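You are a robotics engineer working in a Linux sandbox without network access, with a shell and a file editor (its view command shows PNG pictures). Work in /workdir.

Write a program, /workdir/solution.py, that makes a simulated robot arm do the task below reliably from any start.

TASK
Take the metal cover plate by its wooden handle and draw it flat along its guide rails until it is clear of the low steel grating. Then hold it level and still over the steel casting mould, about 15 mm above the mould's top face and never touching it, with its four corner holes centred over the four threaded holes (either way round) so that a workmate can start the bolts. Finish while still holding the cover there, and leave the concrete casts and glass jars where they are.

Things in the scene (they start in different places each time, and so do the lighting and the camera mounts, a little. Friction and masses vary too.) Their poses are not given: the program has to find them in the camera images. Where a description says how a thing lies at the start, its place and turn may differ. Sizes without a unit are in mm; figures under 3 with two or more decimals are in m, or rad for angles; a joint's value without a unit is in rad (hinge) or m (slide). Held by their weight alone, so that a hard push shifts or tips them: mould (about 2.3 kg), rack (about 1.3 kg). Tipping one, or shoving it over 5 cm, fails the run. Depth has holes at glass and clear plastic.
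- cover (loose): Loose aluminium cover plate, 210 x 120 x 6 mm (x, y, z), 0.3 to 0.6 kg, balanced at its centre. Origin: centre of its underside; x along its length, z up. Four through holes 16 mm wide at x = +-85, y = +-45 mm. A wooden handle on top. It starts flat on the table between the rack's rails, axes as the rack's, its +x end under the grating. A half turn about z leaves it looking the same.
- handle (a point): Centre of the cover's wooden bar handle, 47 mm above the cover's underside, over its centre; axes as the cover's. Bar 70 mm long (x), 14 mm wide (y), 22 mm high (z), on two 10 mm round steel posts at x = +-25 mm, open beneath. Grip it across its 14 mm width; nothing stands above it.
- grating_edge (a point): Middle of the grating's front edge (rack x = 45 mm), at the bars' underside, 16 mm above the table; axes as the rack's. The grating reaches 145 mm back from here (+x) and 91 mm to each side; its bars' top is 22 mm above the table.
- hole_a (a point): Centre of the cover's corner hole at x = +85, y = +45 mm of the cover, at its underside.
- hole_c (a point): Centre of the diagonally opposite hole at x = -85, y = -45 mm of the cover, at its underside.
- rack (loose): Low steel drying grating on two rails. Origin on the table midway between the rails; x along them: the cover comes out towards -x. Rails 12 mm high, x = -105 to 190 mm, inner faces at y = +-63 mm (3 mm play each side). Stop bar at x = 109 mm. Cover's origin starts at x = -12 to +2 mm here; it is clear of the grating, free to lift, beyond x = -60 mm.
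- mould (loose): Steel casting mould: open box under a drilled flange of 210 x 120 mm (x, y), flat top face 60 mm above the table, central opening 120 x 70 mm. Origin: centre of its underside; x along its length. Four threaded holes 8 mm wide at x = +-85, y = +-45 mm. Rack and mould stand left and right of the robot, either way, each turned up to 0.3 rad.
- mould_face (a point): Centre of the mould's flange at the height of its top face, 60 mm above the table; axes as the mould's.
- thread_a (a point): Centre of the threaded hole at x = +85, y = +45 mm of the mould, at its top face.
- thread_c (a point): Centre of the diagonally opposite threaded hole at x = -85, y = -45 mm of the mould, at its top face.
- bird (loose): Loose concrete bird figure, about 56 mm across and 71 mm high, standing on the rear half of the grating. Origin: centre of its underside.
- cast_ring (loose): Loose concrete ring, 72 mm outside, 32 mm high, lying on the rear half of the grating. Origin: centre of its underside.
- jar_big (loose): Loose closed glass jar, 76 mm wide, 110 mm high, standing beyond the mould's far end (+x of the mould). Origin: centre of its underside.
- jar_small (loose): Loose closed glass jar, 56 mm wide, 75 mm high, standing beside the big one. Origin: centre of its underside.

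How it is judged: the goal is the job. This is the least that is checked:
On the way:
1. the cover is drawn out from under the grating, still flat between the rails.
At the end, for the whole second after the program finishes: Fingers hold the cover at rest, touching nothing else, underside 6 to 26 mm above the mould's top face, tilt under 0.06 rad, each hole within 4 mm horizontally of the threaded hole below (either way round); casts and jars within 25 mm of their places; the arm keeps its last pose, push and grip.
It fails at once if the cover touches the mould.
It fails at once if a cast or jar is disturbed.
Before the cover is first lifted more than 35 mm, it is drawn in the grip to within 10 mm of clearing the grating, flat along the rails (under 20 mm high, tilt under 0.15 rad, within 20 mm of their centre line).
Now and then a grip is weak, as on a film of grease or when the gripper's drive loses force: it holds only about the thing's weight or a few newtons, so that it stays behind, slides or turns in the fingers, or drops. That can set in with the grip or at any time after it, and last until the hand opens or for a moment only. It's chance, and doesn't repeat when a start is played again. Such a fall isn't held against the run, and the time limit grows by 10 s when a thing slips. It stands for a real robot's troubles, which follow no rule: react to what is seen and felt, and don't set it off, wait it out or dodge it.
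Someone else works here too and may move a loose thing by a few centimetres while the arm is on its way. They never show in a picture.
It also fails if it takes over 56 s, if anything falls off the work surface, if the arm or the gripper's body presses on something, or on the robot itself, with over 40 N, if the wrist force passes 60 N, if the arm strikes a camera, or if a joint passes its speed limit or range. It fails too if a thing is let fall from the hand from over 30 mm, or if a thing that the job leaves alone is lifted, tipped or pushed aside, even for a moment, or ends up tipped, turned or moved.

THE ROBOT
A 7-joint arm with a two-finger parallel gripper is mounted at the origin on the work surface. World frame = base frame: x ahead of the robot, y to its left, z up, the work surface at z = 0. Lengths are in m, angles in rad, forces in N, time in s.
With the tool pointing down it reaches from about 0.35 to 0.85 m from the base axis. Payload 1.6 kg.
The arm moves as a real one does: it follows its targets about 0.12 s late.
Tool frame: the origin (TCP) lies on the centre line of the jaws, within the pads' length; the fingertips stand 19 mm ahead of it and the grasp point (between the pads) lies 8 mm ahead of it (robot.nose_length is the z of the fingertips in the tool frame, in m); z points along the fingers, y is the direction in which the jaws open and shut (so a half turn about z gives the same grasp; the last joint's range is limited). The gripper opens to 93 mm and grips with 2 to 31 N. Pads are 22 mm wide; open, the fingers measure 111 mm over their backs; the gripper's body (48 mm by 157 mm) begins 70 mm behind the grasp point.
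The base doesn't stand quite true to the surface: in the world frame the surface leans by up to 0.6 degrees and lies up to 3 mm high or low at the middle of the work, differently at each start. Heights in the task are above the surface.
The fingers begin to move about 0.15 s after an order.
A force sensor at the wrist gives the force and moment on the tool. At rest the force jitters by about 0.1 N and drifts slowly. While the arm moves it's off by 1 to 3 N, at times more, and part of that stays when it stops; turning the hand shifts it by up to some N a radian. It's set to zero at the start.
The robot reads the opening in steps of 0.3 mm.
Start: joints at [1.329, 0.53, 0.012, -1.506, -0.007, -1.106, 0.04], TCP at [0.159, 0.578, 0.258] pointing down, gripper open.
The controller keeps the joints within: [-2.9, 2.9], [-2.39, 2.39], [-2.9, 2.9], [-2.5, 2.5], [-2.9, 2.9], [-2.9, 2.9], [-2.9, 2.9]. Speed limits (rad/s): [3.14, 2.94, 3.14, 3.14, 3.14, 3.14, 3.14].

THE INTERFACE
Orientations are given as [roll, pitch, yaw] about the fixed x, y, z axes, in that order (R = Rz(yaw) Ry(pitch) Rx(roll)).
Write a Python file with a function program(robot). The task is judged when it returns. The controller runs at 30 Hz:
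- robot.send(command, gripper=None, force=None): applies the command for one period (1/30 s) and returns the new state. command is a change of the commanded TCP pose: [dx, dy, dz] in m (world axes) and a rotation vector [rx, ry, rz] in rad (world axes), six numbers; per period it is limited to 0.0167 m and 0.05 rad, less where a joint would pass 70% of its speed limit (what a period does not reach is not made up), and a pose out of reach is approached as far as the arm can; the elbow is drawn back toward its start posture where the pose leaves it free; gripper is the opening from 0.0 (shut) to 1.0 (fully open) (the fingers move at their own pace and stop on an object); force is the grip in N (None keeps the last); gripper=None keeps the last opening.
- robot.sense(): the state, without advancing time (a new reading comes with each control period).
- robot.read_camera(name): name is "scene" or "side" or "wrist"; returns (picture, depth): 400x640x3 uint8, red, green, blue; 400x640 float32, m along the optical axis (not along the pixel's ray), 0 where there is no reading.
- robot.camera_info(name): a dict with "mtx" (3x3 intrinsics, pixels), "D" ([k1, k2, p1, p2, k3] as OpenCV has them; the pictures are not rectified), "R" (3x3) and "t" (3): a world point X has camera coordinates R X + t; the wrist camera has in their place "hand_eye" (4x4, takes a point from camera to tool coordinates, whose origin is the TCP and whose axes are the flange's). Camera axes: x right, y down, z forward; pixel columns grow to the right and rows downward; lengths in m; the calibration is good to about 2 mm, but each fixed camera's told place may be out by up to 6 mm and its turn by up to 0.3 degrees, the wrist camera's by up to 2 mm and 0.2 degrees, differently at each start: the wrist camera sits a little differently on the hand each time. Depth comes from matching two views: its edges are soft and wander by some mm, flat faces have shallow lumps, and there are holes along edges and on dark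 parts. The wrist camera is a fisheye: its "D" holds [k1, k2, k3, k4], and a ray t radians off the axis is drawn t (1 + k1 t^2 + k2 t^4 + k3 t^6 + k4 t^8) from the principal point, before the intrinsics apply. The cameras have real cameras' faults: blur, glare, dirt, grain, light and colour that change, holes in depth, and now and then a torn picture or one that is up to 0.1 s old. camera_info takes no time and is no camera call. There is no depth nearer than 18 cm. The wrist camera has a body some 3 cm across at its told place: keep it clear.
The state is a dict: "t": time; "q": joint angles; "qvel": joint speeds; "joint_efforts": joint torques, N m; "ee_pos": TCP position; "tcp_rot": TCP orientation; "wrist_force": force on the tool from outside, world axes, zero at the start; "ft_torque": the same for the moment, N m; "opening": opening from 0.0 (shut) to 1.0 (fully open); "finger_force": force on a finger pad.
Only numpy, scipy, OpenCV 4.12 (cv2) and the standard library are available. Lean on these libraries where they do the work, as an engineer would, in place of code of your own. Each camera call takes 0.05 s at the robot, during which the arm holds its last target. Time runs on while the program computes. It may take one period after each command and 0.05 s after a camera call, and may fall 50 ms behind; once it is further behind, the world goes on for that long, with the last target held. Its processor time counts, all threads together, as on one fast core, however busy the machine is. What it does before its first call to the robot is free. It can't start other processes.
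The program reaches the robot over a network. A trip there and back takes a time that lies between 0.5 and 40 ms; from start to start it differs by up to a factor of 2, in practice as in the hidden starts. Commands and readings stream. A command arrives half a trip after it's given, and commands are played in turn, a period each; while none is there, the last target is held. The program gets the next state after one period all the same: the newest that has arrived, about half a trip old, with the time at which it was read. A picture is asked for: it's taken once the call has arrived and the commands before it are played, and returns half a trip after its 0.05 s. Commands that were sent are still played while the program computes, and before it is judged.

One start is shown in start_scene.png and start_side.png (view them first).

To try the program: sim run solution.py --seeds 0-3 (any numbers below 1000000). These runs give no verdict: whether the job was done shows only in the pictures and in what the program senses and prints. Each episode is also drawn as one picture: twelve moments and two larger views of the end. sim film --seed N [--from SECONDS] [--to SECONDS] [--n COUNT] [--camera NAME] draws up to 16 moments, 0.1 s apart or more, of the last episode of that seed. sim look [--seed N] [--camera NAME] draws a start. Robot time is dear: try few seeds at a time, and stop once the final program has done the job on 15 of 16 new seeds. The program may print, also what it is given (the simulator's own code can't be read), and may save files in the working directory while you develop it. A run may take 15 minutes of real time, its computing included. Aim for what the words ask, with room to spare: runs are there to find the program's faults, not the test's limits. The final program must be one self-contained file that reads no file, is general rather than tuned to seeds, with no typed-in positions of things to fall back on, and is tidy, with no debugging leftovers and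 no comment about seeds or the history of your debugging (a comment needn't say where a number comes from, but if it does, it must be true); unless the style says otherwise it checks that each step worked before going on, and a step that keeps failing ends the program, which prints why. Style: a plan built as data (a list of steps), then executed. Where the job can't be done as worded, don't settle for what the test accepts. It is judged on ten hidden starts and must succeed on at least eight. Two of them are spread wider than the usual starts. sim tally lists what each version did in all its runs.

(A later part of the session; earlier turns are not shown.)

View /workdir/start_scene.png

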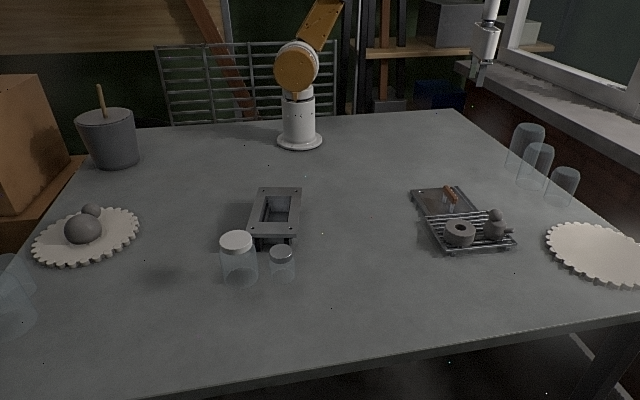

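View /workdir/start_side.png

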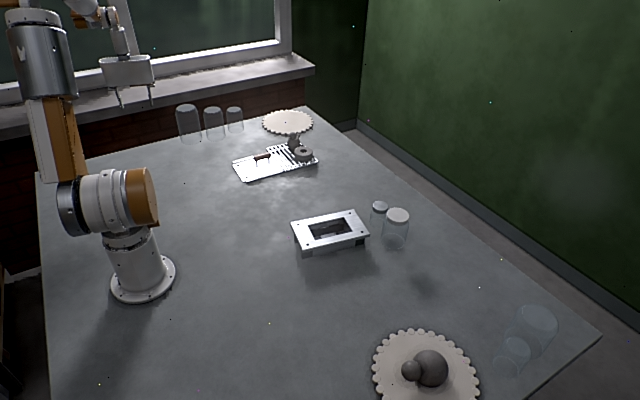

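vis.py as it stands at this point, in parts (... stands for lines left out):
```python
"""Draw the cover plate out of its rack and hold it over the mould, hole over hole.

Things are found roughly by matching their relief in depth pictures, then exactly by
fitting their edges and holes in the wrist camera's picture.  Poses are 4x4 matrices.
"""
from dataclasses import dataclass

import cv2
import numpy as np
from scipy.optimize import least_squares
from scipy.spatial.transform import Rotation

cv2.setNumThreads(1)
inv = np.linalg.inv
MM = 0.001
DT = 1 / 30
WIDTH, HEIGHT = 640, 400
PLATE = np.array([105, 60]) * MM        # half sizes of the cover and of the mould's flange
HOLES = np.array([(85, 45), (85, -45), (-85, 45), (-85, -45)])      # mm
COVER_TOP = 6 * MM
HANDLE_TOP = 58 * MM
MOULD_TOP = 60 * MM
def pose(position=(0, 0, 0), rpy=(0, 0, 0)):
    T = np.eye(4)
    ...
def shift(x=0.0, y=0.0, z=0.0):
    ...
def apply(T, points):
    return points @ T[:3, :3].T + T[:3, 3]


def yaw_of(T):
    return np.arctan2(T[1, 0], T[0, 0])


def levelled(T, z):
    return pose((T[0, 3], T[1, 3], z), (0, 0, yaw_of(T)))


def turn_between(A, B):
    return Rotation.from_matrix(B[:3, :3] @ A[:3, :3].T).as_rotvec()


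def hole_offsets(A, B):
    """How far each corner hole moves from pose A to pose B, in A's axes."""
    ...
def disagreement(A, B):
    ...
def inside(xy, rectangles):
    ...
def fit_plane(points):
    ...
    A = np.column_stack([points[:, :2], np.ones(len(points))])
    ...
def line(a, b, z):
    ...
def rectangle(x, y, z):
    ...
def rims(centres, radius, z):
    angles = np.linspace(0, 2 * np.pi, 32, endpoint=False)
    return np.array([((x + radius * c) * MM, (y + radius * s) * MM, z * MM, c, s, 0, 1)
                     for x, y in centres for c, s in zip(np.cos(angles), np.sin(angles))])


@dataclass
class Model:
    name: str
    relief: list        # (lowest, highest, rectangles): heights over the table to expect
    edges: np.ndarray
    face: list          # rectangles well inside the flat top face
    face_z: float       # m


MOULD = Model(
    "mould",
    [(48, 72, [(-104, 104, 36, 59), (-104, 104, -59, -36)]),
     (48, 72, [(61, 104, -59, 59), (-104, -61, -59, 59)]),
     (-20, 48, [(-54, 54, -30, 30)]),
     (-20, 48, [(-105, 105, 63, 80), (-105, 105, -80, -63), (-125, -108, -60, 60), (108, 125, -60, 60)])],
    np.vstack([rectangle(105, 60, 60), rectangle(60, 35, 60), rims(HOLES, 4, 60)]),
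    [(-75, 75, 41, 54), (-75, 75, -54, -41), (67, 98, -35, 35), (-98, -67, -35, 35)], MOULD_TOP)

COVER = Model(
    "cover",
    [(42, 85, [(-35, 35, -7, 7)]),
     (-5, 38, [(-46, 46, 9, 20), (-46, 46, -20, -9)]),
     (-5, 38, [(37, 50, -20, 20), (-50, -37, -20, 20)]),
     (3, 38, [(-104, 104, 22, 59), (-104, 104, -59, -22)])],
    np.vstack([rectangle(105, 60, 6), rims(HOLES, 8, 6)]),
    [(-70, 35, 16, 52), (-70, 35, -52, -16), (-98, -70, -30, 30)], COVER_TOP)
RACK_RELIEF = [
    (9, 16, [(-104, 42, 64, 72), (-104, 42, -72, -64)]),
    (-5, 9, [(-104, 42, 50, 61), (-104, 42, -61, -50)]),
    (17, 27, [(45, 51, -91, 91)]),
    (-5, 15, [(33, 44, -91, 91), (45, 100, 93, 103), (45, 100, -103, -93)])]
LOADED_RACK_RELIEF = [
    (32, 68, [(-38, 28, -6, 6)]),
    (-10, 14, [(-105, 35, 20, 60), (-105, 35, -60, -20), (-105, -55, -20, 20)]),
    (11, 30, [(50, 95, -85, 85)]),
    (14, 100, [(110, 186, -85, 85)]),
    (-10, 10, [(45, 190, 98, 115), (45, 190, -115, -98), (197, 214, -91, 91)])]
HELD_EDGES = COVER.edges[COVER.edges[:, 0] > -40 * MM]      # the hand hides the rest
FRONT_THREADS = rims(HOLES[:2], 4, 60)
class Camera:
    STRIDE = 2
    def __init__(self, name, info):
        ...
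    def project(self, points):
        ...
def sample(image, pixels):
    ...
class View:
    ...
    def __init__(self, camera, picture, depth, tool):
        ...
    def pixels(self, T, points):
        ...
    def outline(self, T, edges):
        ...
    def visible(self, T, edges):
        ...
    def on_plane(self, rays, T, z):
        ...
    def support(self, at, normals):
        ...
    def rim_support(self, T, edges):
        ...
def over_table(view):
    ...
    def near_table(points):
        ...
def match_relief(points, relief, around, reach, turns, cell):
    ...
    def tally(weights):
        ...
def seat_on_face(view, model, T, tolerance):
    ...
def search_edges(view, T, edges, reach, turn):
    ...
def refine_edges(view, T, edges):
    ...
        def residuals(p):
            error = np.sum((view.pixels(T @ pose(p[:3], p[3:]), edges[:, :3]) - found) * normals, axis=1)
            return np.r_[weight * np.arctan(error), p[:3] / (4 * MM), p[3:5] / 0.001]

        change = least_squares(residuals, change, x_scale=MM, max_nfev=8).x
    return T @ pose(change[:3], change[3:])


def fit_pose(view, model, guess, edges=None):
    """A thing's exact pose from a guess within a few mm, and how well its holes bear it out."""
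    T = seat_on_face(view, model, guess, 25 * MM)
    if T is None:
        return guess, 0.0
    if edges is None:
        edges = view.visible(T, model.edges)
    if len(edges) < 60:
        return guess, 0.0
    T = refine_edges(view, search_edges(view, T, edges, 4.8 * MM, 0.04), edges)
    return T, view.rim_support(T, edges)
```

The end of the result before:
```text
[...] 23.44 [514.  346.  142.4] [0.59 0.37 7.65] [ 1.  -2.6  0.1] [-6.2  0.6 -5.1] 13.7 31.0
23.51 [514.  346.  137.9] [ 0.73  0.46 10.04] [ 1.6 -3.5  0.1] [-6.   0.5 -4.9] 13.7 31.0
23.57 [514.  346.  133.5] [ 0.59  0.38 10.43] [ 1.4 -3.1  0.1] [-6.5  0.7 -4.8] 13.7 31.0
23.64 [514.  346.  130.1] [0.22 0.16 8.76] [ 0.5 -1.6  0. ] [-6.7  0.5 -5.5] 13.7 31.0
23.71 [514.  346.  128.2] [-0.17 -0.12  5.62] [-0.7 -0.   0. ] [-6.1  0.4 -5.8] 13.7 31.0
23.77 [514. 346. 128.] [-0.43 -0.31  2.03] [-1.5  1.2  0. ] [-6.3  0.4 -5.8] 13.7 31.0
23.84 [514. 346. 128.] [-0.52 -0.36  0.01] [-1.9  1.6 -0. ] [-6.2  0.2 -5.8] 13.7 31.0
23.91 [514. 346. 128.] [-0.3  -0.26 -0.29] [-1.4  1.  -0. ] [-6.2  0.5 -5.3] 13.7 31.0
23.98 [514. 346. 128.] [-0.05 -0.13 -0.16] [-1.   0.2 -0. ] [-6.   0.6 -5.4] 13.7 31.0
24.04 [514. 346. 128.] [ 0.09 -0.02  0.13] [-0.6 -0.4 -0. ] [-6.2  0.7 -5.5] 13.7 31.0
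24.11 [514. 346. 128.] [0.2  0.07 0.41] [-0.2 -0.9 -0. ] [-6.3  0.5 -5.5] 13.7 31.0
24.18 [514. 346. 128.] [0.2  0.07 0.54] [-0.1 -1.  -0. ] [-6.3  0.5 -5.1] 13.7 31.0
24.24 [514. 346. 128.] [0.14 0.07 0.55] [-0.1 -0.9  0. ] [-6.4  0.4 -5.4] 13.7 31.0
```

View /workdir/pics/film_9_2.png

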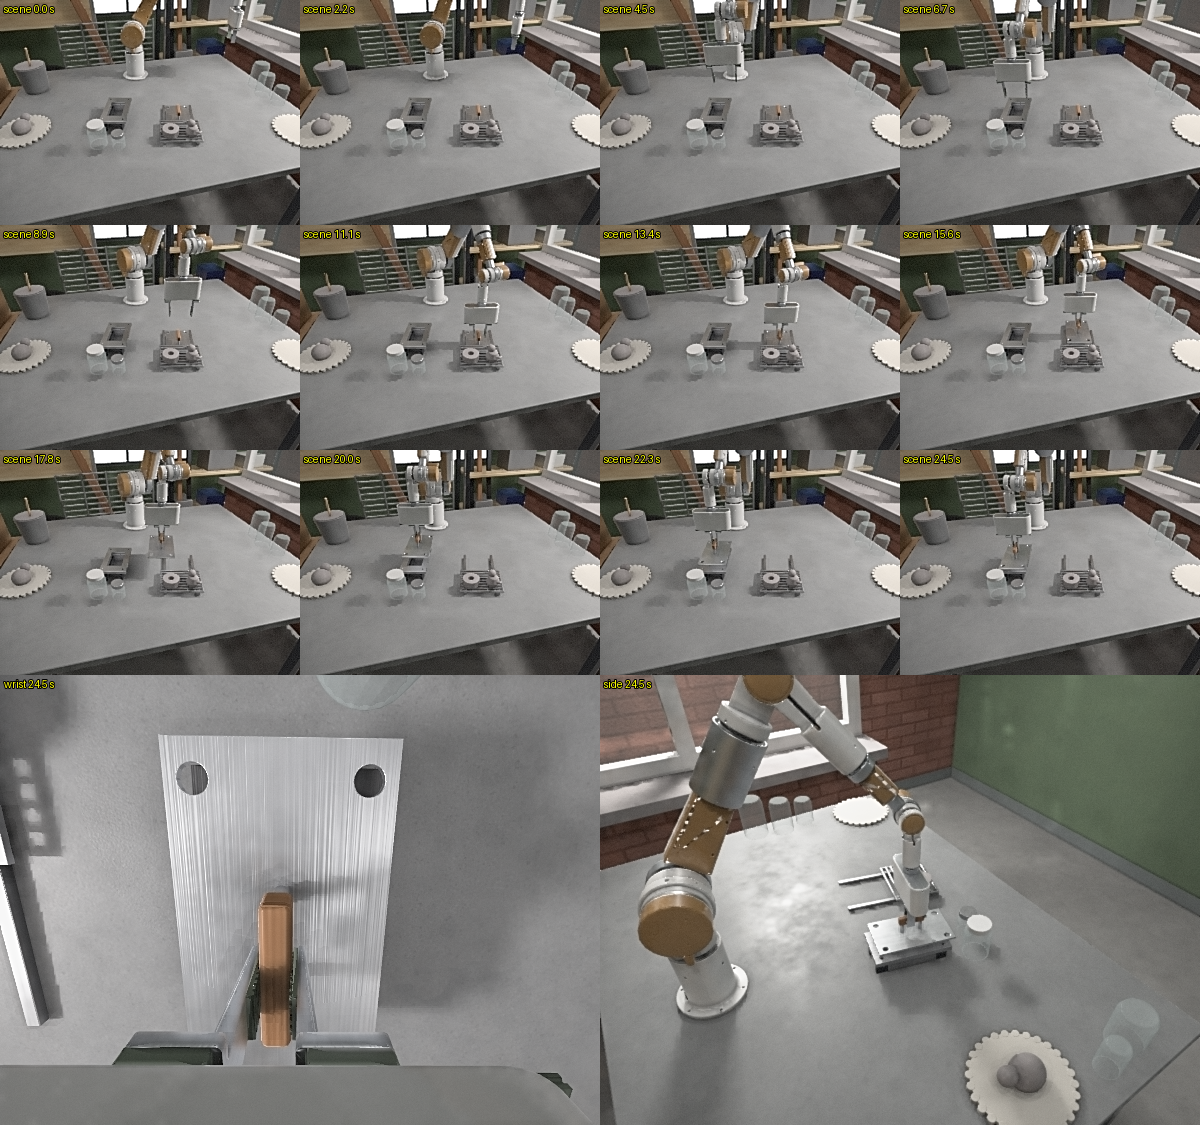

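```bash
cd /workdir; python - <<'E'
s=open('vis.py').read()
s=s.replace("""     (-5, 38, [(-46, 46, 9, 20), (-46, 46, -20, -9)]),
     (-5, 38, [(37, 50, -20, 20), (-50, -37, -20, 20)]),
""","""     (42, 85, [(25, 35, -7, 7), (-35, -25, -7, 7)]),
     (-5, 38, [(-46, 46, 9, 20), (-46, 46, -20, -9), (38, 50, -9, 9)]),
""")
s=s.replace("from dataclasses import dataclass\n","from collections import Counter\nfrom dataclasses import dataclass\nfrom typing import Callable\n")
s=s[:s.index("def fit_pose")]
s+='''def fit_pose(view, model, guess, reach, edges=None):
    """A thing's exact pose from a guess within `reach`, or None if its holes do not bear it out."""
    T = seat_on_face(view, model, guess, 25 * MM)
    if T is None:
        return None
    if edges is None:
        edges = view.visible(T, model.edges)
    if len(edges) < 60:
        return None
    T = refine_edges(view, search_edges(view, T, edges, reach, reach / PLATE[0]), edges)
    return T if view.rim_support(T, edges) > 0.4 else None


def fit_threads(view, cover, mould):
    """The mould's pose from the two threads that show through the cover's front holes, or None."""
    rays = apply(inv(view.pose) @ mould, FRONT_THREADS[:, :3])
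    through = view.on_plane(rays, cover, COVER_TOP)[:, None, :2] - HOLES[:2] * MM
    edges = FRONT_THREADS[np.linalg.norm(through, axis=2).min(axis=1) < 6.5 * MM]
    if len(edges) < 20:
        return None
    T = search_edges(view, mould, edges, 2.4 * MM, 0)
    return T if view.rim_support(T, edges) > 0.35 else None


def handle_in_place(view, cover):
    """False if the camera sees down to the plate where the handle should block its view."""
    x, y = np.mgrid[-28:37:2, -4:5:2] * MM
    top = np.column_stack([x.ravel(), y.ravel(), np.full(x.size, HANDLE_TOP)])
    depth = sample(view.depth, view.pixels(cover, top)[None])[0]
    return np.mean(depth < apply(inv(view.pose) @ cover, top)[:, 2] + 35 * MM) > 0.85


# ---------------------------------------------------------------- the arm

GRIP_FORCE = 31.0
JAW_SPAN = 93 * MM
POINT_DOWN = pose(rpy=(np.pi, 0, 0))


class StepFailed(Exception):
    pass


class Slipped(StepFailed):
    pass


class Arm:
    def __init__(self, robot):
        self.robot = robot
        self.cameras = {name: Camera(name, robot.camera_info(name)) for name in ("scene", "side", "wrist")}
        self.state = robot.sense()
        self.aim = self.tool

    @property
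    def tool(self):
        return pose(self.state["ee_pos"], self.state["tcp_rot"])

    @property
    def force(self):
        return np.array(self.state["wrist_force"])

    @property
    def gap(self):
        return self.state["opening"] * JAW_SPAN

    def send(self, target, **grip):
        self.state = self.robot.send(np.r_[target[:3, 3] - self.aim[:3, 3], turn_between(self.aim, target)], **grip)
        self.aim = target

    def wait(self, seconds, watch=None):
        for _ in range(round(seconds / DT)):
            self.send(self.aim)
            if watch:
                watch()

    def move(self, target, speed, watch=None, settle=0.0):
        """A smooth straight move; `watch` is called every period and may raise to stop it."""
        start = self.aim
        travel, turn = target[:3, 3] - start[:3, 3], turn_between(start, target)
        distance = np.linalg.norm(travel)
        seconds = max(np.pi / 2 * distance / speed, 2.5 * np.sqrt(distance), 1.6 * np.linalg.norm(turn), 0.25)
        for u in 0.5 - 0.5 * np.cos(np.linspace(0, np.pi, int(seconds / DT) + 2)[1:]):
            T = pose(start[:3, 3] + u * travel)
            T[:3, :3] = Rotation.from_rotvec(u * turn).as_matrix() @ start[:3, :3]
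            self.send(T)
            if watch:
                watch()
        if settle:
            self.wait(settle, watch)
            self.aim = self.tool        # so the next move makes up for any sag or shortfall

    def jaws(self, opening, seconds):
        self.send(self.aim, gripper=opening, force=GRIP_FORCE)
        self.wait(seconds)

    def look(self, name="wrist"):
        picture, depth = self.robot.read_camera(name)
        self.state = self.robot.sense()
        return View(self.cameras[name], picture, depth, self.tool)

    def force_guard(self, limit):
        """A watch that fails when the wrist force changes from its present value by over `limit`."""
        before = self.force

        def watch():
            if np.linalg.norm(self.force - before) > limit:
                raise StepFailed("the hand met resistance")
        return watch


# ---------------------------------------------------------------- the job

GRASP = shift(z=48 * MM) @ POINT_DOWN       # the tool in the cover's frame, camera towards +x
DRAWN_X = -75 * MM                          # in the rack's frame; clear of the grating from -60 mm
DRAW_HEIGHT = 2.5 * MM                      # takes the weight, well below the rails' top
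CARRY_HEIGHT = 106 * MM                     # clears the mould and the casts
HOLD = shift(z=MOULD_TOP + 15 * MM)         # the cover's goal in the mould's frame
SETTLE = 0.35
RACK_GROUND = [(-105, 45, -76, 76), (45, 400, -100, 100)]       # with the casts
MOULD_GROUND = [(-105, 105, -60, 60), (105, 400, -170, 170)]    # with the jars


class Job:
    def __init__(self, robot):
        self.arm = Arm(robot)
        self.table = np.zeros(3)        # z = a x + b y + c
        self.rack = self.mould = None
        self.cover = None               # where it lies, or lay before it was picked up
        self.held = None                # the cover in the tool's frame, while gripped
        self.drawn = False
        self.weak_periods = 0
        self.unconfirmed = None         # a mould pose whose threads could not be made out

    # ---- helpers

    def table_z(self, points):
        return points[..., :2] @ self.table[:2] + self.table[2]

    def on_table(self, T, height=0.0):
        """T laid parallel to the table, at a height over it."""
        lean = pose((*T[:2, 3], self.table_z(T[:3, 3]) + height), (self.table[1], -self.table[0], 0))
        return lean @ pose(rpy=(0, 0, yaw_of(T)))

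    def cover_in_hand(self):
        return self.arm.tool @ self.held

    def feel_grip(self):
        if self.arm.gap < 11 * MM:
            raise Slipped("the handle has left the fingers")
        self.weak_periods = self.weak_periods + 1 if self.arm.state["finger_force"] < GRIP_FORCE / 2 else 0
        if self.weak_periods > 2:
            raise Slipped("the grip has lost its force")

    def see_grip(self, tolerance=2.5 * MM):
        """Measure the cover's pose in the hand, which must not have changed; returns the view."""
        for _ in range(3):
            view = self.arm.look()
            self.feel_grip()
            expected = view.tool @ self.held
            plate = seat_on_face(view, COVER, expected, 25 * MM)
            if plate is None or disagreement(expected, plate) > tolerance + 2 * MM:
                break
            seen = fit_pose(view, COVER, expected, tolerance, HELD_EDGES)
            if seen is not None and disagreement(expected, seen) < tolerance:
                self.held = inv(view.tool) @ seen
                return view
        raise Slipped("the cover has shifted in the fingers")

    def carry(self, target, speed, settle=0.0):
        guard = self.arm.force_guard(20)

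        def watch():
            self.feel_grip()
            guard()
        self.arm.move(target @ inv(self.held), speed, watch, settle)

    def measure(self, view, model, guess):
        """A resting thing's pose, on which two pictures agree."""
        fits = []
        for attempt in range(5):
            T = fit_pose(self.arm.look() if attempt else view, model, guess, 7 * MM)
            if T is not None:
                if any(disagreement(earlier, T) < 1.2 * MM for earlier in fits):
                    return T
                fits.append(T)
                guess = T
        raise StepFailed(f"the {model.name}'s holes cannot be made out")

    def free_ground(self, near):
        """The nearest place within reach where the cover can lie clear of everything."""
        offsets = np.mgrid[-250:101:10, -300:301:10, 0:1].reshape(3, -1).T * MM
        outline = rectangle(*(PLATE / MM + 20), 0)[::3, :3]
        near = self.on_table(near)
        places = apply(near, offsets)
        footprints = apply(near, offsets[:, None] + outline)
        blocked = (inside(apply(inv(self.rack), footprints), RACK_GROUND)
                   | inside(apply(inv(self.mould), footprints), MOULD_GROUND)).any(axis=1)
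        radius = np.linalg.norm(places[:, :2], axis=1)
        free = offsets[~blocked & (radius > 0.37) & (radius < 0.7) & (np.abs(places[:, 1]) < 0.4)]
        if not len(free):
            return self.cover
        return near @ pose(free[np.linalg.norm(free, axis=1).argmin()])

    # ---- steps

    def survey(self):
        points = np.vstack([over_table(self.arm.look(name)) for name in ("scene", "side")])
        workspace = dict(around=shift(x=0.55), reach=(0.25, 0.5), turns=np.linspace(-0.6, 0.6, 17), cell=5 * MM)
        self.mould, mould_score = match_relief(points, MOULD.relief, **workspace)
        self.rack, rack_score = match_relief(points, LOADED_RACK_RELIEF, **workspace)
        self.cover = self.rack
        if min(mould_score, rack_score) < 0.3:
            raise StepFailed("the rack and the mould are not both in sight")

    def free_hand(self):
        """Open the hand, first setting the cover down if it is still in the fingers."""
        arm = self.arm
        if self.held is not None:
            try:
                self.set_down()
            except StepFailed as why:
                print(f"setting down ended early: {why}")
                arm.move(arm.tool, 0.1)
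            self.cover, self.held = self.on_table(self.cover_in_hand()), None
        if arm.gap < 0.9 * JAW_SPAN:
            arm.jaws(1.0, 0.6)
        if arm.gap < 0.7 * JAW_SPAN:
            raise StepFailed("the fingers do not open")
        arm.move(shift(z=max(0.0, 0.14 - arm.aim[2, 3])) @ arm.aim, 0.25)

    def set_down(self):
        arm = self.arm
        guard = arm.force_guard(12)

        def watch():
            guard()
            if arm.gap < 5 * MM:
                raise Slipped("the cover has dropped")

        watch()
        cover = self.cover_in_hand()
        carried = np.linalg.norm(cover[:2, 3] - self.cover[:2, 3]) > 3 * MM and cover[2, 3] > 40 * MM
        if carried:
            arm.move(self.on_table(self.free_ground(cover), CARRY_HEIGHT) @ inv(self.held), 0.25, watch)
        arm.wait(0.15, watch)
        cover = seat_on_face(arm.look(), COVER, self.cover_in_hand(), 40 * MM)
        if cover is None:
            cover = self.cover_in_hand()
        outline = apply(cover, rectangle(*PLATE / MM, 0)[:, :3])
        height = np.min(outline[:, 2] - self.table_z(outline))
        arm.move(shift(z=-max(0.0, height - 25 * MM)) @ arm.tool, 0.2, watch)
        arm.move(shift(z=-np.clip(height, 0.0, 25 * MM)) @ arm.aim, 0.04, watch)

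    def find_cover(self):
        arm = self.arm
        for _ in range(3):
            around = self.on_table(self.cover)
            arm.move(around @ shift(x=-20 * MM, z=0.15) @ POINT_DOWN, 0.4, settle=SETTLE)
            view = arm.look()
            self.table = fit_plane(view.points[np.abs(view.points[:, 2]) < 20 * MM])
            around = self.on_table(around)
            for reach, turn, cell in ((0.05, 0.2, 2 * MM), (0.17, 1.5, 3 * MM)):
                turns = np.arange(-turn, turn + 0.01, cell / 0.04)
                guess, score = match_relief(view.points, COVER.relief, around, (reach, reach), turns, cell)
                if score > 0.7:
                    break
            if score < 0.5:
                raise StepFailed("the cover is not in sight")
            self.cover = guess
            if disagreement(around, guess) < 25 * MM:
                break
        self.cover = self.measure(view, COVER, guess)
        rack, score = match_relief(view.points, RACK_RELIEF, self.on_table(self.cover) @ shift(x=35 * MM),
                                   (50 * MM, 6 * MM), np.linspace(-0.04, 0.04, 7), 1.5 * MM)
        if score > 0.45:
            self.rack = rack
        elif not self.drawn:
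            raise StepFailed("the rails are not seen beside the cover")

    def grip_handle(self):
        arm = self.arm
        guard = arm.force_guard(12)
        arm.jaws(0.7, 0)
        arm.move(self.cover @ shift(z=40 * MM) @ GRASP, 0.2, guard)
        arm.move(self.cover @ GRASP, 0.08, guard, SETTLE)
        if not any(handle_in_place(arm.look(), self.cover) for _ in range(2)):
            raise StepFailed("the handle is no longer between the fingers")
        for opening in np.linspace(0.55, 0.12, 12):
            arm.jaws(opening, 0)
        arm.jaws(0.0, 0.4)
        if not 11 * MM < arm.gap < 17 * MM:
            raise StepFailed("the fingers did not close on the handle")
        if arm.state["finger_force"] < GRIP_FORCE / 2:
            raise Slipped("the grip is weak")
        self.held, self.weak_periods = inv(arm.tool) @ self.cover, 0

    def draw_out(self):
        x, y, z = (inv(self.rack) @ self.cover)[:3, 3]
        under_grating = x > DRAWN_X + 8 * MM and abs(y) < 20 * MM and z < 10 * MM
        self.carry(shift(z=DRAW_HEIGHT) @ self.cover, 0.02, 0.0 if under_grating else SETTLE)
        if under_grating:
            self.cover = self.rack @ shift(x=DRAWN_X)
            self.carry(shift(z=DRAW_HEIGHT) @ self.cover, 0.08, SETTLE)
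        self.see_grip(6 * MM)       # closing may have centred the cover between the fingers
        if under_grating and (inv(self.rack) @ self.cover_in_hand())[0, 3] > DRAWN_X + 10 * MM:
            raise StepFailed("the cover is not clear of the grating")
        self.cover, self.drawn = shift(z=-DRAW_HEIGHT) @ self.cover_in_hand(), True

    def lift(self):
        self.carry(self.on_table(self.cover_in_hand(), CARRY_HEIGHT), 0.2, 0.2)
        self.see_grip()

    def find_mould(self):
        """Look at the mould past the cover's long edge, from the side that the rack is on."""
        side = np.sign((inv(self.mould) @ self.rack)[1, 3])
        for _ in range(3):
            around = self.on_table(self.mould)
            self.carry(around @ shift(-15 * MM, side * 0.145, CARRY_HEIGHT), 0.25, SETTLE)
            view = self.see_grip()
            below = view.points[view.points[:, 2] < CARRY_HEIGHT - 20 * MM]
            guess, score = match_relief(below, MOULD.relief, around, (0.08, 0.08), np.linspace(-0.35, 0.35, 15), 3 * MM)
            if score < 0.3:
                raise StepFailed("the mould is not in sight")
            self.mould = guess
            if disagreement(around, guess) < 20 * MM:
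                break
        self.mould = self.measure(view, MOULD, guess)

    def bring_over(self):
        self.carry(self.mould @ HOLD @ shift(z=22 * MM), 0.25, 0.2)
        self.see_grip()
        self.carry(self.mould @ HOLD, 0.06, SETTLE)

    def align(self):
        for _ in range(4):
            view = self.see_grip()
            cover = view.tool @ self.held
            mould = fit_threads(view, cover, self.mould)
            if mould is None:
                # Either the mould was moved or its threads lie in deep shadow; a second look
                # from the side tells which.
                if self.unconfirmed is None or disagreement(self.unconfirmed, self.mould) > 2.5 * MM:
                    continue
                print("the threads do not show through the holes: going by the view from the side")
                mould = self.mould
            offsets = hole_offsets(mould @ HOLD, cover)
            miss = np.linalg.norm(offsets[:, :2], axis=1).max()
            if miss < 1.2 * MM and np.abs(offsets[:, 2]).max() < 3 * MM:
                gap = (inv(mould) @ cover)[2, 3] - MOULD_TOP
                print(f"holding the cover {gap / MM:.1f} mm over the mould, holes within {miss / MM:.1f} mm")
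                return
            self.carry(mould @ HOLD, 0.02, SETTLE)
        self.unconfirmed = self.mould
        raise StepFailed("the threads are not seen centred under the cover's holes")


# ---------------------------------------------------------------- the plan

@dataclass
class Step:
    name: str
    action: Callable
    resume: str         # the step to go on from if this one fails


PLAN = [
    Step("survey the table", Job.survey, "survey the table"),
    Step("free the hand", Job.free_hand, "free the hand"),
    Step("find the cover", Job.find_cover, "find the cover"),
    Step("grip the handle", Job.grip_handle, "free the hand"),
    Step("draw the cover out", Job.draw_out, "free the hand"),
    Step("lift the cover", Job.lift, "free the hand"),
    Step("find the mould", Job.find_mould, "lift the cover"),
    Step("bring the cover over the mould", Job.bring_over, "lift the cover"),
    Step("align the holes", Job.align, "lift the cover"),
]
AFTER_SLIP = "free the hand"
TRIES = 3


def program(robot):
    job = Job(robot)
    names = [step.name for step in PLAN]
    failures = Counter()
    index = 0
    while index < len(PLAN):
        step = PLAN[index]
        try:
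            step.action(job)
            index += 1
        except StepFailed as why:
            failures[step.name] += 1
            print(f"{job.arm.state['t']:.1f} s: could not {step.name}: {why}")
            if failures[step.name] == TRIES:
                print(f"giving up after {TRIES} tries to {step.name}")
                return
            index = names.index(AFTER_SLIP if isinstance(why, Slipped) else step.resume)
'''
s=s.replace('''def levelled(T, z):
    return pose((T[0, 3], T[1, 3], z), (0, 0, yaw_of(T)))


''','')
open('solution.py','w').write(s)
E
cat > hook.py <<'E'

# ---- development instrumentation
import pickle
_L={'shots':[],'log':[]}
def _f(T): return None if T is None else f"{(T[:3,3]*1e3).round(1)} {(Rotation.from_matrix(T[:3,:3]).as_euler('xyz')*1e3).round(0)}"
np.set_printoptions(suppress=True)
_look=Arm.look; _cur=['']; _n=[]
def look(self,name='wrist'):
    v=_look(self,name); _L['shots'].append((_cur[0],name,self.state,v.picture,v.depth)); return v
Arm.look=look
_send=Arm.send
def send(self,t,**g):
    _send(self,t,**g); _L['log'].append((_cur[0],self.state))
Arm.send=send
_mr=match_relief
def match_relief(*a,**k):
    r=_mr(*a,**k); _n.append('R%.2f'%r[1]); return r
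_rs=View.rim_support
def rs(*a):
    r=_rs(*a); _n.append('%.2f'%r); return r
View.rim_support=rs
_ft=fit_threads
def fit_threads(v,c,m):
    r=_ft(v,c,m); _L['fin']=(c,m,r); _n.append('thr'+str(None if r is None else ((inv(m)@r)[:2,3]*1e3).round(1))); return r
_fp=fit_pose
def fit_pose(v,mo,g,*a):
    r=_fp(v,mo,g,*a)
    if r is not None: _n[-1]+='/%.1f'%(disagreement(g,r)*1e3)
    return r
def _wrap(st):
    a=st.action
    def f(j):
        _cur[0]=st.name; _n.clear()
        try: a(j)
        finally:
            x={'find the cover':lambda:f'{_f(j.cover)} in rack {_f(inv(j.rack)@j.cover)}','draw the cover out':lambda:f'held {_f(GRASP@j.held)} F {j.arm.force.round(1)}','find the mould':lambda:_f(j.mould)}.get(st.name,lambda:'')()
            if _n or x: print(f" [{j.arm.state['t']:.1f}] {st.name[:14]}:",' '.join(_n),x)
    st.action=f
for _s in PLAN: _wrap(_s)
_prog=program
def program(robot):
    for n in('scene','side','wrist'): _L[n]=robot.camera_info(n)
    k='%d'%(abs(_L['scene']['t'][0])*1e7%1e5); print('id',k)
    try: _prog(robot)
    finally: pickle.dump(_L,open(f'd/r_{k}.pkl','wb'))
E
cat solution.py hook.py > dev.py; sim run dev.py --seeds 0-3
```

```text
seed 0: ran (17.19 s, 0.65 s of it while the program computed)
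  peaks (forces smoothed over 0.04 s; joint_speed as a share of its limit): {'wrist_N': 5.7, 'joint_speed': 0.32}
  printed:
    id 11376
     [0.1] survey the tab: R0.51 R0.56 
     [3.7] find the cover: R0.91 0.79/3.7 0.83/0.3 R0.77 [547.7 102.4   4. ] [   7.   -1. -287.] in rack [ 1.  -0.  -0.1] [ 1. -0. -0.]
     [8.7] draw the cover: 0.89/1.2 held [-0.3  0.7  1.2] [ 1.  1. -0.] F [ 5.6 -8.5 -4.8]
     [9.8] lift the cover: 0.64/1.4 
     [11.6] find the mould: 0.66/1.1 R0.72 0.92/7.0 0.93/0.2 [ 539.6 -195.6    1.6] [  7.  -1. 136.]
     [13.8] bring the cove: 0.62/0.2 
    holding the cover 15.0 mm over the mould, holes within 1.0 mm
     [15.9] align the hole: 0.76/0.1 0.67 thr[0.6 1.8] 0.77/0.2 0.69 thr[0.6 0. ] 0.77/0.2 0.63 thr[0.6 1.8] 0.77/0.2 0.66 thr[1.2 0.6] 
seed 1: ran (17.76 s, 0.58 s of it while the program computed)
  peaks (forces smoothed over 0.04 s; joint_speed as a share of its limit): {'wrist_N': 6.74, 'joint_speed': 0.34}
  printed:
    id 71309
     [0.1] survey the tab: R0.48 R0.65 
     [4.4] find the cover: R0.86 0.79/7.9 0.81/0.2 R0.77 [ 425.4 -194.9    1.9] [ -1.   8. 264.] in rack [-11.    0.   -0.7] [-0. -1. -0.]
     [9.1] draw the cover: 0.95/2.1 held [0.5 2.5 0.1] [1. 2. 1.] F [-4.8 -0.4 -5.5]
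     [10.2] lift the cover: 0.87/0.4 
     [13.5] find the mould: 0.91/0.3 R0.70 0.87/7.0 0.84/0.9 [507.7 348.    0. ] [ -1.   7. -54.]
     [15.7] bring the cove: 0.87/0.9 
    holding the cover 15.2 mm over the mould, holes within 0.1 mm
     [16.4] align the hole: 0.93/0.2 0.54 thr[-0.6  0. ] 0.93/0.1 0.62 thr[-0.6  0. ] 
seed 2: ran (15.09 s, 0.64 s of it while the program computed)
  peaks (forces smoothed over 0.04 s; joint_speed as a share of its limit): {'wrist_N': 4.23, 'joint_speed': 0.2}
  printed:
    id 36389
     [0.1] survey the tab: R0.50 R0.57 
     [3.7] find the cover: R0.88 0.81/4.5 0.87/0.2 R0.74 [549.4 125.5  -0.2] [   6.   -4. -251.] in rack [-2.  -0.  -1.2] [ 2. -1.  0.]
     [8.6] draw the cover: 0.94/1.1 held [-0.6  0.8  1.1] [-0.  1. -0.] F [-2.2 -1.1 -3.4]
     [9.7] lift the cover: 0.74/0.1 
     [11.4] find the mould: 0.87/0.1 R0.71 0.90/8.0 0.89/0.3 [ 480.6 -164.7   -1.9] [   3.   -2. -272.]
     [13.7] bring the cove: 0.88/0.2 
    holding the cover 14.9 mm over the mould, holes within 0.3 mm
     [13.8] align the hole: 0.94/0.2 0.54 thr[0.6 0.6] 
seed 3: ran (16.43 s, 0.76 s of it while the program computed)
  peaks (forces smoothed over 0.04 s; joint_speed as a share of its limit): {'wrist_N': 5.81, 'joint_speed': 0.34}
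  printed:
    id 5920
     [0.1] survey the tab: R0.48 R0.62 
     [4.4] find the cover: R0.83 0.81/3.3 0.82/0.3 R0.75 [ 427.6 -191.5   -3.7] [-0. -9. 45.] in rack [-9.5 -0.  -0.8] [-1.  0. -0.]
     [9.2] draw the cover: 0.96/1.5 held [0.4 1.2 1.3] [1. 1. 0.] F [ 0.2 -1.6 -5.1]
     [10.4] lift the cover: 0.79/0.5 
     [12.7] find the mould: 0.89/0.5 R0.69 0.92/5.0 0.93/0.5 [510.1 182.8  -2.6] [   5.   -9. -207.]
     [15.0] bring the cove: 0.91/0.3 
    holding the cover 15.3 mm over the mould, holes within 0.7 mm
     [15.1] align the hole: 0.93/0.2 0.76 thr[0.  0.6] 
seed 0 drawn, picture: /workdir/pics/film_13_0.png
seed 1 drawn, picture: /workdir/pics/film_13_1.png
seed 2 drawn, picture: /workdir/pics/film_13_2.png
seed 3 drawn, picture: /workdir/pics/film_13_3.png
4 run
```

```bash
cd /workdir; cat > v5.py <<'E'
from solution import *
import pickle,sys,glob,os
fs=sorted(glob.glob('d/r_*.pkl'),key=os.path.getmtime)[-int(sys.argv[1]):]; L=[]
for f in fs:
    D=pickle.load(open(f,'rb')); cam=Camera('wrist',D['wrist']); _,_,s,im,d=D['shots'][-1]
    v=View(cam,im,d,pose(s['ee_pos'],s['tcp_rot']))
    if 'fin' not in D: continue
    c,m,r=D['fin']; o=cv2.resize((255*(im[...,::-1]/255.)**.6).astype(np.uint8),None,fx=4,fy=4,interpolation=cv2.INTER_CUBIC)
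    for T,e,col in((c,rims(HOLES[:2],8,6),(0,255,0)),(c@inv(HOLD),FRONT_THREADS[::2],(0,0,255))):
        for p in v.pixels(T,e[:,:3]): cv2.circle(o,tuple(np.round(p*4+1.5).astype(int).tolist()),1,col,-1)
    t=np.hstack([cv2.getRectSubPix(o,(220,220),tuple((p*4).tolist())) for p in v.pixels(c,np.array([[.085,.045,.006],[.085,-.045,.006]]))])
    cv2.putText(t,f[4:-4],(3,15),0,.5,(0,255,255)); t[:,-3:]=0; L.append(t)
while len(L)%4: L.append(L[0]*0)
cv2.imwrite('z.png',np.vstack([np.hstack(L[i:i+4]) for i in range(0,len(L),4)]))
E
python v5.py 4
python - <<'E'
from solution import *
import pickle
np.set_printoptions(suppress=True,linewidth=200)
D=pickle.load(open('d/r_11376.pkl','rb'))
for n,s in D['log'][-66::3]: print(n[:6],round(s['t'],2),(s['ee_pos']*1e3).round(2),(s['tcp_rot']*1e3).round(1))
E
```

View /workdir/z.png

View /workdir/pics/film_13_0.png

```text
bring  13.45 [ 540.19 -196.96  127.51] [-3134.8    -2.2   136.3]
bring  13.55 [ 540.15 -196.9   124.3 ] [-3134.8    -1.9   136.6]
bring  13.65 [ 540.33 -196.99  123.73] [-3135.2    -2.6   136.6]
bring  13.75 [ 540.38 -197.05  123.73] [-3135.4    -3.    136.6]
align  13.92 [ 540.37 -197.05  123.81] [-3135.5    -3.1   136.5]
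align  14.02 [ 540.38 -197.    123.91] [-3135.6    -3.3   136.5]
align  14.12 [ 540.61 -196.5   124.04] [-3135.9    -3.7   136.5]
align  14.22 [ 540.57 -195.49  124.06] [-3135.9    -3.5   136.3]
align  14.32 [ 540.5  -194.97  124.02] [-3135.8    -3.3   136.4]
align  14.42 [ 540.45 -195.01  124.04] [-3135.9    -3.3   136. ]
align  14.58 [ 540.36 -195.12  124.06] [-3135.9    -3.3   135.4]
align  14.68 [ 540.34 -195.1   124.07] [-3135.9    -3.3   135.6]
align  14.78 [ 540.35 -195.07  124.04] [-3135.7    -3.4   136.6]
align  14.88 [ 540.31 -195.64  123.73] [-3135.4    -3.3   136.8]
align  14.98 [ 540.5  -196.24  123.5 ] [-3135.2    -3.3   136.4]
align  15.08 [ 540.52 -196.51  123.45] [-3135.1    -3.2   136.1]
align  15.25 [ 540.53 -196.75  123.51] [-3135.2    -3.3   135.8]
align  15.35 [ 540.52 -196.79  123.51] [-3135.1    -3.3   135.6]
align  15.45 [ 540.42 -196.91  123.53] [-3135.2    -3.2   135.1]
align  15.55 [ 540.54 -196.63  123.5 ] [-3135.7    -3.9   134.5]
align  15.65 [ 540.3  -195.93  123.49] [-3135.5    -3.7   134.9]
align  15.75 [ 540.28 -195.62  123.61] [-3135.6    -3.9   135.2]
```

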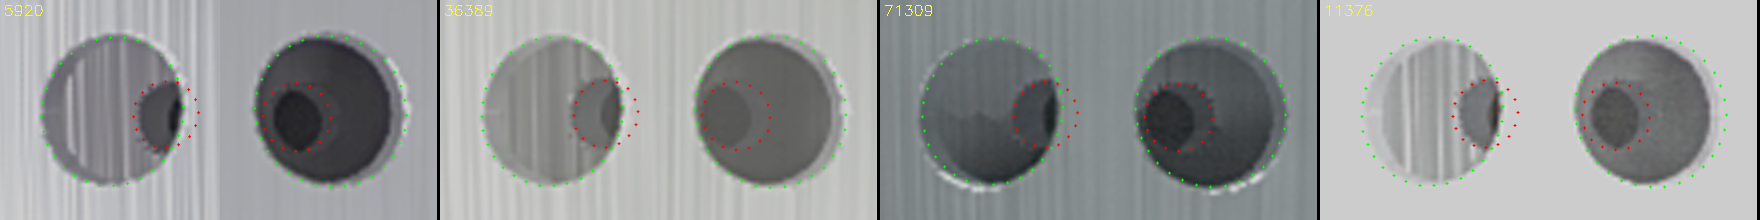

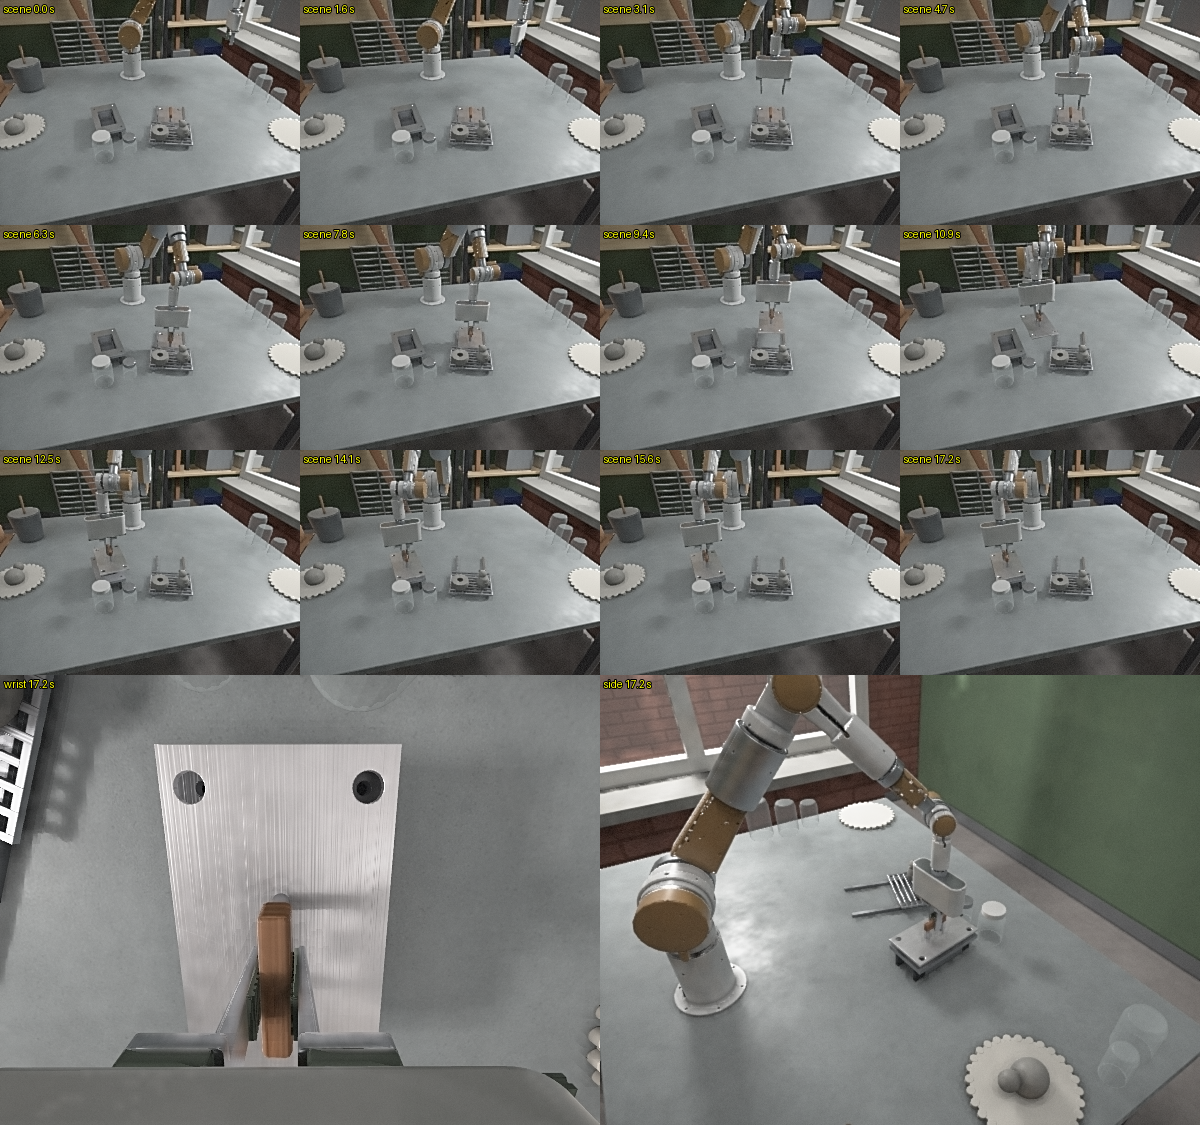

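```bash
cd /workdir; python - <<'E'
s=open('solution.py').read()
a=s.index("    def see_grip("); b=s.index("    def carry(")
s=s[:a]+'''    def see_grip(self, tolerance=3 * MM):
        """Check by depth that the cover has not sunk or tipped in the fingers; returns the view."""
        for _ in range(2):
            view = self.arm.look()
            self.feel_grip()
            expected = view.tool @ self.held
            plate = seat_on_face(view, COVER, expected, 25 * MM)
            if plate is not None and disagreement(expected, plate) < tolerance + MM:
                return view
        raise Slipped("the cover has sunk or tipped in the fingers")

    def measure_grip(self, tolerance=3 * MM):
        """Measure the cover's exact pose in the hand, which must not have changed; returns the view."""
        for _ in range(3):
            view = self.see_grip(tolerance)
            expected = view.tool @ self.held
            seen = fit_pose(view, COVER, expected, tolerance, HELD_EDGES)
            if seen is not None and disagreement(expected, seen) < tolerance:
                self.held = inv(view.tool) @ seen
                return view
        raise Slipped("the cover has shifted in the fingers")

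'''+s[b:]
s=s.replace("self.see_grip(6 * MM)       #","self.measure_grip(6 * MM)   #")
a=s.index("    def align("); b=s.index("# ---------------------------------------------------------------- the plan")
s=s[:a]+'''    def align(self):
        goal = None
        for _ in range(5):
            view = self.measure_grip()
            cover = view.tool @ self.held
            if flange_sticks_out(view, self.mould):
                raise StepFailed("the mould has been moved")
            seen = fit_threads(view, cover, self.mould)
            if seen is None:
                # Either the mould was moved or its threads lie in deep shadow; a second look
                # from the side tells which.
                if self.unconfirmed is None or disagreement(self.unconfirmed, self.mould) > 2.5 * MM:
                    continue
                print("the threads do not show through the holes: going by the view from the side")
                seen = self.mould
            if goal is None:
                goal = (seen + self.mould) / 2 @ HOLD       # the two differ by a shift only
            offsets = hole_offsets(goal, cover)
            miss = np.linalg.norm(offsets[:, :2], axis=1).max()
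            if miss < 1.0 * MM and np.abs(offsets[:, 2]).max() < 2 * MM:
                gap = (inv(seen) @ cover)[2, 3] - MOULD_TOP
                print(f"holding the cover {gap / MM:.1f} mm over the mould, holes within {miss / MM:.1f} mm")
                return
            self.carry(goal, 0.02, SETTLE)
        self.unconfirmed = self.mould
        raise StepFailed("the threads are not seen centred under the cover's holes")


'''+s[b:]
s=s.replace('''def handle_in_place(''','''def flange_sticks_out(view, mould):
    """True if a surface at the flange's height shows well outside where the flange should be."""
    local = apply(inv(mould), view.points)
    around = inside(local, [(-120, 120, -110, 110)]) & ~inside(local, [(-112, 112, -70, 70)])
    return np.sum(around & (np.abs(local[:, 2] - MOULD_TOP) < 3 * MM)) > 250


def handle_in_place(''')
open('solution.py','w').write(s)
E
cat > v6.py <<'E'
from solution import *
import pickle,glob
o=View.rim_support; R=[]
def rs(*a):
    r=o(*a); R.append(round(r,2)); return r
for f in glob.glob('d/w_*.pkl'):
    D=pickle.load(open(f,'rb')); cam=Camera('wrist',D['wrist'][0])
    for n,s,im,d in D['shots'][7:]:
        v=View(cam,im,d,pose(s['ee_pos'],s['tcp_rot'])); View.rim_support=o
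        c=fit_pose(v,COVER,v.tool@inv(GRASP)@shift(x=-.004),.008,HELD_EDGES)
        View.rim_support=rs; fit_threads(v,c,c@inv(HOLD)); print(n,R[-1],flange_sticks_out(v,c@inv(HOLD)),end='; ')
    print()
for f in glob.glob('d/r_*.pkl'):
    D=pickle.load(open(f,'rb')); cam=Camera('wrist',D['wrist'])
    for n,_,s,im,d in D['shots']:
      if n[:4] in('lift','brin','alig') or n=='find the mould':
        v=View(cam,im,d,pose(s['ee_pos'],s['tcp_rot'])); View.rim_support=o
        c=fit_pose(v,COVER,v.tool@inv(GRASP),.005,HELD_EDGES)
        View.rim_support=rs; fit_threads(v,c,c@inv(HOLD)); print(n[:4],R[-1],'seat %.1f'%(1e3*disagreement(c,seat_on_face(v,COVER,c,.025))),end='; ')
    print()
E
python v6.py; cat solution.py hook.py > dev.py; sim run dev.py --seeds 4-11 | grep -v drawn,
```

```text
lift 0.11 True; beside 0.07 False; behind 0.16 False; above 0.47 False; final 0.41 False; 
lift 0.1 True; beside 0.07 False; behind 0.09 False; above 0.3 False; final 0.31 False; 
lift 0.14 True; beside 0.22 False; behind 0.04 False; above 0.05 False; final 0.08 False; 
lift 0.21 seat 0.2; find 0.22 seat 0.2; find 0.22 seat 0.2; brin 0.08 seat 0.2; alig 0.53 seat 0.1; 
lift 0.21 seat 0.4; find 0.04 seat 0.1; find 0.04 seat 0.3; brin 0.19 seat 0.1; alig 0.72 seat 0.1; 
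lift 0.25 seat 0.9; find 0.04 seat 1.2; find 0.05 seat 1.3; brin 0.15 seat 1.7; alig 0.51 seat 1.6; alig 0.61 seat 1.7; 
lift 0.2 seat 0.5; find 0.05 seat 0.6; find 0.06 seat 0.4; brin 0.24 seat 0.7; alig 0.65 seat 0.6; alig 0.66 seat 0.7; alig 0.63 seat 0.7; alig 0.6 seat 0.6; 
seed 4: ran (16.0 s, 0.73 s of it while the program computed)
  peaks (forces smoothed over 0.04 s; joint_speed as a share of its limit): {'wrist_N': 4.53, 'joint_speed': 0.16}
  printed:
    id 32891
     [0.1] survey the tab: R0.46 R0.49 
     [3.6] find the cover: R0.89 0.73/5.2 0.80/0.5 R0.75 [536.7 321.4   0.8] [  -4.    2. -254.] in rack [-3.5  1.5 -0.2] [-1. -0. -0.]
     [8.6] draw the cover: 0.95/1.1 held [-1.   1.2  0.7] [1. 1. 1.] F [ 1.3  5.1 -3.6]
     [12.4] find the mould: R0.72 0.90/6.4 0.90/0.2 [ 492.9 -117.1    1.3] [  -4.    5. -196.]
    holding the cover 14.7 mm over the mould, holes within 0.8 mm
     [14.7] align the hole: 0.94/0.2 0.70 thr[-0.   1.8] 
seed 5: ran (17.1 s, 0.65 s of it while the program computed)
  peaks (forces smoothed over 0.04 s; joint_speed as a share of its limit): {'wrist_N': 4.02, 'joint_speed': 0.37}
  printed:
    id 87377
     [0.1] survey the tab: R0.46 R0.60 
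     [4.7] find the cover: R0.87 0.76/3.1 0.83/0.5 R0.76 [ 436.4 -270.4   -3.9] [   5.   -1. -134.] in rack [ 2.5 -0.  -0.8] [ 0. -2.  0.]
     [9.8] draw the cover: 0.94/2.1 held [ 0.4  0.6 -1.5] [-0.  2. -3.] F [ 3.7 -1.6 -2.9]
     [13.5] find the mould: R0.69 0.89/4.9 0.91/0.2 [543.6 164.2  -0.9] [   7.    0. -278.]
    holding the cover 15.2 mm over the mould, holes within 1.0 mm
     [15.8] align the hole: 0.89/0.3 0.61 thr[-1.2  1.2] 
seed 6: ran (15.31 s, 0.62 s of it while the program computed)
  peaks (forces smoothed over 0.04 s; joint_speed as a share of its limit): {'wrist_N': 5.12, 'joint_speed': 0.19}
  printed:
    id 90796
     [0.1] survey the tab: R0.53 R0.49 
     [3.4] find the cover: R0.87 0.78/3.1 0.78/0.2 R0.76 [513.4 177.9   4.3] [  1.   6. -86.] in rack [-9.5 -0.  -1.8] [-0.  1.  0.]
     [8.2] draw the cover: 0.93/0.9 held [-0.   0.6  1. ] [ 1. -0.  0.] F [ 2.2 -4.9 -4.1]
     [11.7] find the mould: R0.74 0.92/5.5 0.92/0.3 [ 586.5 -190.7    3.1] [   2.    6. -104.]
    holding the cover 14.8 mm over the mould, holes within 0.7 mm
     [14.0] align the hole: 0.94/0.3 0.74 thr[-0.   0.6] 
seed 7: ran (17.89 s, 0.56 s of it while the program computed)
  peaks (forces smoothed over 0.04 s; joint_speed as a share of its limit): {'wrist_N': 5.4, 'joint_speed': 0.36}
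  printed:
    id 24575
     [0.1] survey the tab: R0.41 R0.59 
     [4.7] find the cover: R0.89 0.78/4.9 0.79/0.6 R0.76 [ 462.7 -289.8   -0.7] [   5.   -2. -170.] in rack [-5.  -1.5 -1.9] [ 1. -0.  0.]
     [9.6] draw the cover: 0.95/1.4 held [0.5 1.7 0.8] [-1.  0.  2.] F [-0.9 -3.2 -4.4]
     [14.3] find the mould: R0.69 0.77/14.5 0.94/0.2 [453.7 338.9   3.8] [  6.  -6. 192.]
    holding the cover 15.3 mm over the mould, holes within 0.6 mm
     [16.6] align the hole: 0.84/0.4 0.60 thr[-0.6  0. ] 
seed 8: ran (15.29 s, 0.64 s of it while the program computed)
  peaks (forces smoothed over 0.04 s; joint_speed as a share of its limit): {'wrist_N': 5.16, 'joint_speed': 0.21}
  printed:
    id 98325
     [0.1] survey the tab: R0.61 R0.57 
     [3.2] find the cover: R0.85 0.76/4.1 0.80/0.7 R0.80 [480.2 179.4   0.1] [ -3.   1. 164.] in rack [-5.  -1.5 -0.6] [0. 0. 0.]
     [8.1] draw the cover: 0.93/1.2 held [0.  1.6 1. ] [-1.  0. -0.] F [-2.4  5.7 -4. ]
     [11.7] find the mould: R0.71 0.80/5.1 0.79/0.5 [ 487.8 -258.1    1. ] [ -4.   2. -81.]
    holding the cover 15.2 mm over the mould, holes within 0.9 mm
     [14.0] align the hole: 0.92/0.2 0.59 thr[1.2 1.2] 
seed 9: ran (17.6 s, 0.62 s of it while the program computed)
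  peaks (forces smoothed over 0.04 s; joint_speed as a share of its limit): {'wrist_N': 4.21, 'joint_speed': 0.34}
  printed:
    id 55733
     [0.1] survey the tab: R0.43 R0.62 
     [4.7] find the cover: R0.91 0.71/3.6 0.83/0.3 R0.78 [ 492.  -275.8    1.3] [ -8.   6. 156.] in rack [-5.   0.  -1.2] [-1. -0.  0.]
     [9.6] draw the cover: 0.96/0.5 held [0.3 0.4 0.4] [ 0. -0. -1.] F [-2.5 -2.1 -3.5]
     [13.9] find the mould: R0.72 0.83/7.5 0.90/0.4 [561.4 220.9  -1.8] [ -5.   5. 250.]
    holding the cover 15.3 mm over the mould, holes within 0.8 mm
     [16.3] align the hole: 0.85/0.2 0.33 thrNone 0.86/0.3 0.32 thrNone 0.85/0.2 0.35 thr[-1.2  0.6] 
seed 10: ran (17.12 s, 0.66 s of it while the program computed)
  peaks (forces smoothed over 0.04 s; joint_speed as a share of its limit): {'wrist_N': 5.75, 'joint_speed': 0.24}
  printed:
    id 10409
     [0.1] survey the tab: R0.62 R0.53 
     [3.7] find the cover: R0.90 0.64/4.6 0.84/1.8 0.88/0.3 R0.72 [537.3 274.1   1.1] [   2.    3. -212.] in rack [ 1.  -0.  -1.4] [-1. -1.  0.]
     [8.7] draw the cover: 0.93/2.0 held [-0.5  2.3  1.5] [2. 3. 0.] F [ 2.2  1.7 -4.5]
     [13.5] find the mould: R0.74 0.90/7.5 0.93/0.2 [ 490.9 -337.4   -0.4] [  5.   6. 204.]
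    holding the cover 15.3 mm over the mould, holes within 0.9 mm
     [15.8] align the hole: 0.95/0.5 0.59 thr[0.6 0.6] 
seed 11: ran (14.82 s, 0.65 s of it while the program computed)
  peaks (forces smoothed over 0.04 s; joint_speed as a share of its limit): {'wrist_N': 4.28, 'joint_speed': 0.18}
  printed:
    id 53543
     [0.1] survey the tab: R0.48 R0.58 
     [3.7] find the cover: R0.90 0.80/4.2 0.84/0.4 R0.77 [517.1 130.4  -4.2] [  -5.   -8. -285.] in rack [-3.5  0.  -2.8] [ 1. -0. -0.]
     [8.6] draw the cover: 0.93/1.5 held [-0.8  0.5  1.3] [-0.  1.  1.] F [-1.8  2.2 -3.4]
     [11.2] find the mould: R0.71 0.89/5.4 0.90/0.5 [504.4 -70.5  -2.7] [  -7.   -5. -225.]
    holding the cover 14.3 mm over the mould, holes within 0.2 mm
     [13.5] align the hole: 0.89/0.3 0.65 thr[0.  0.6] 
8 run
```

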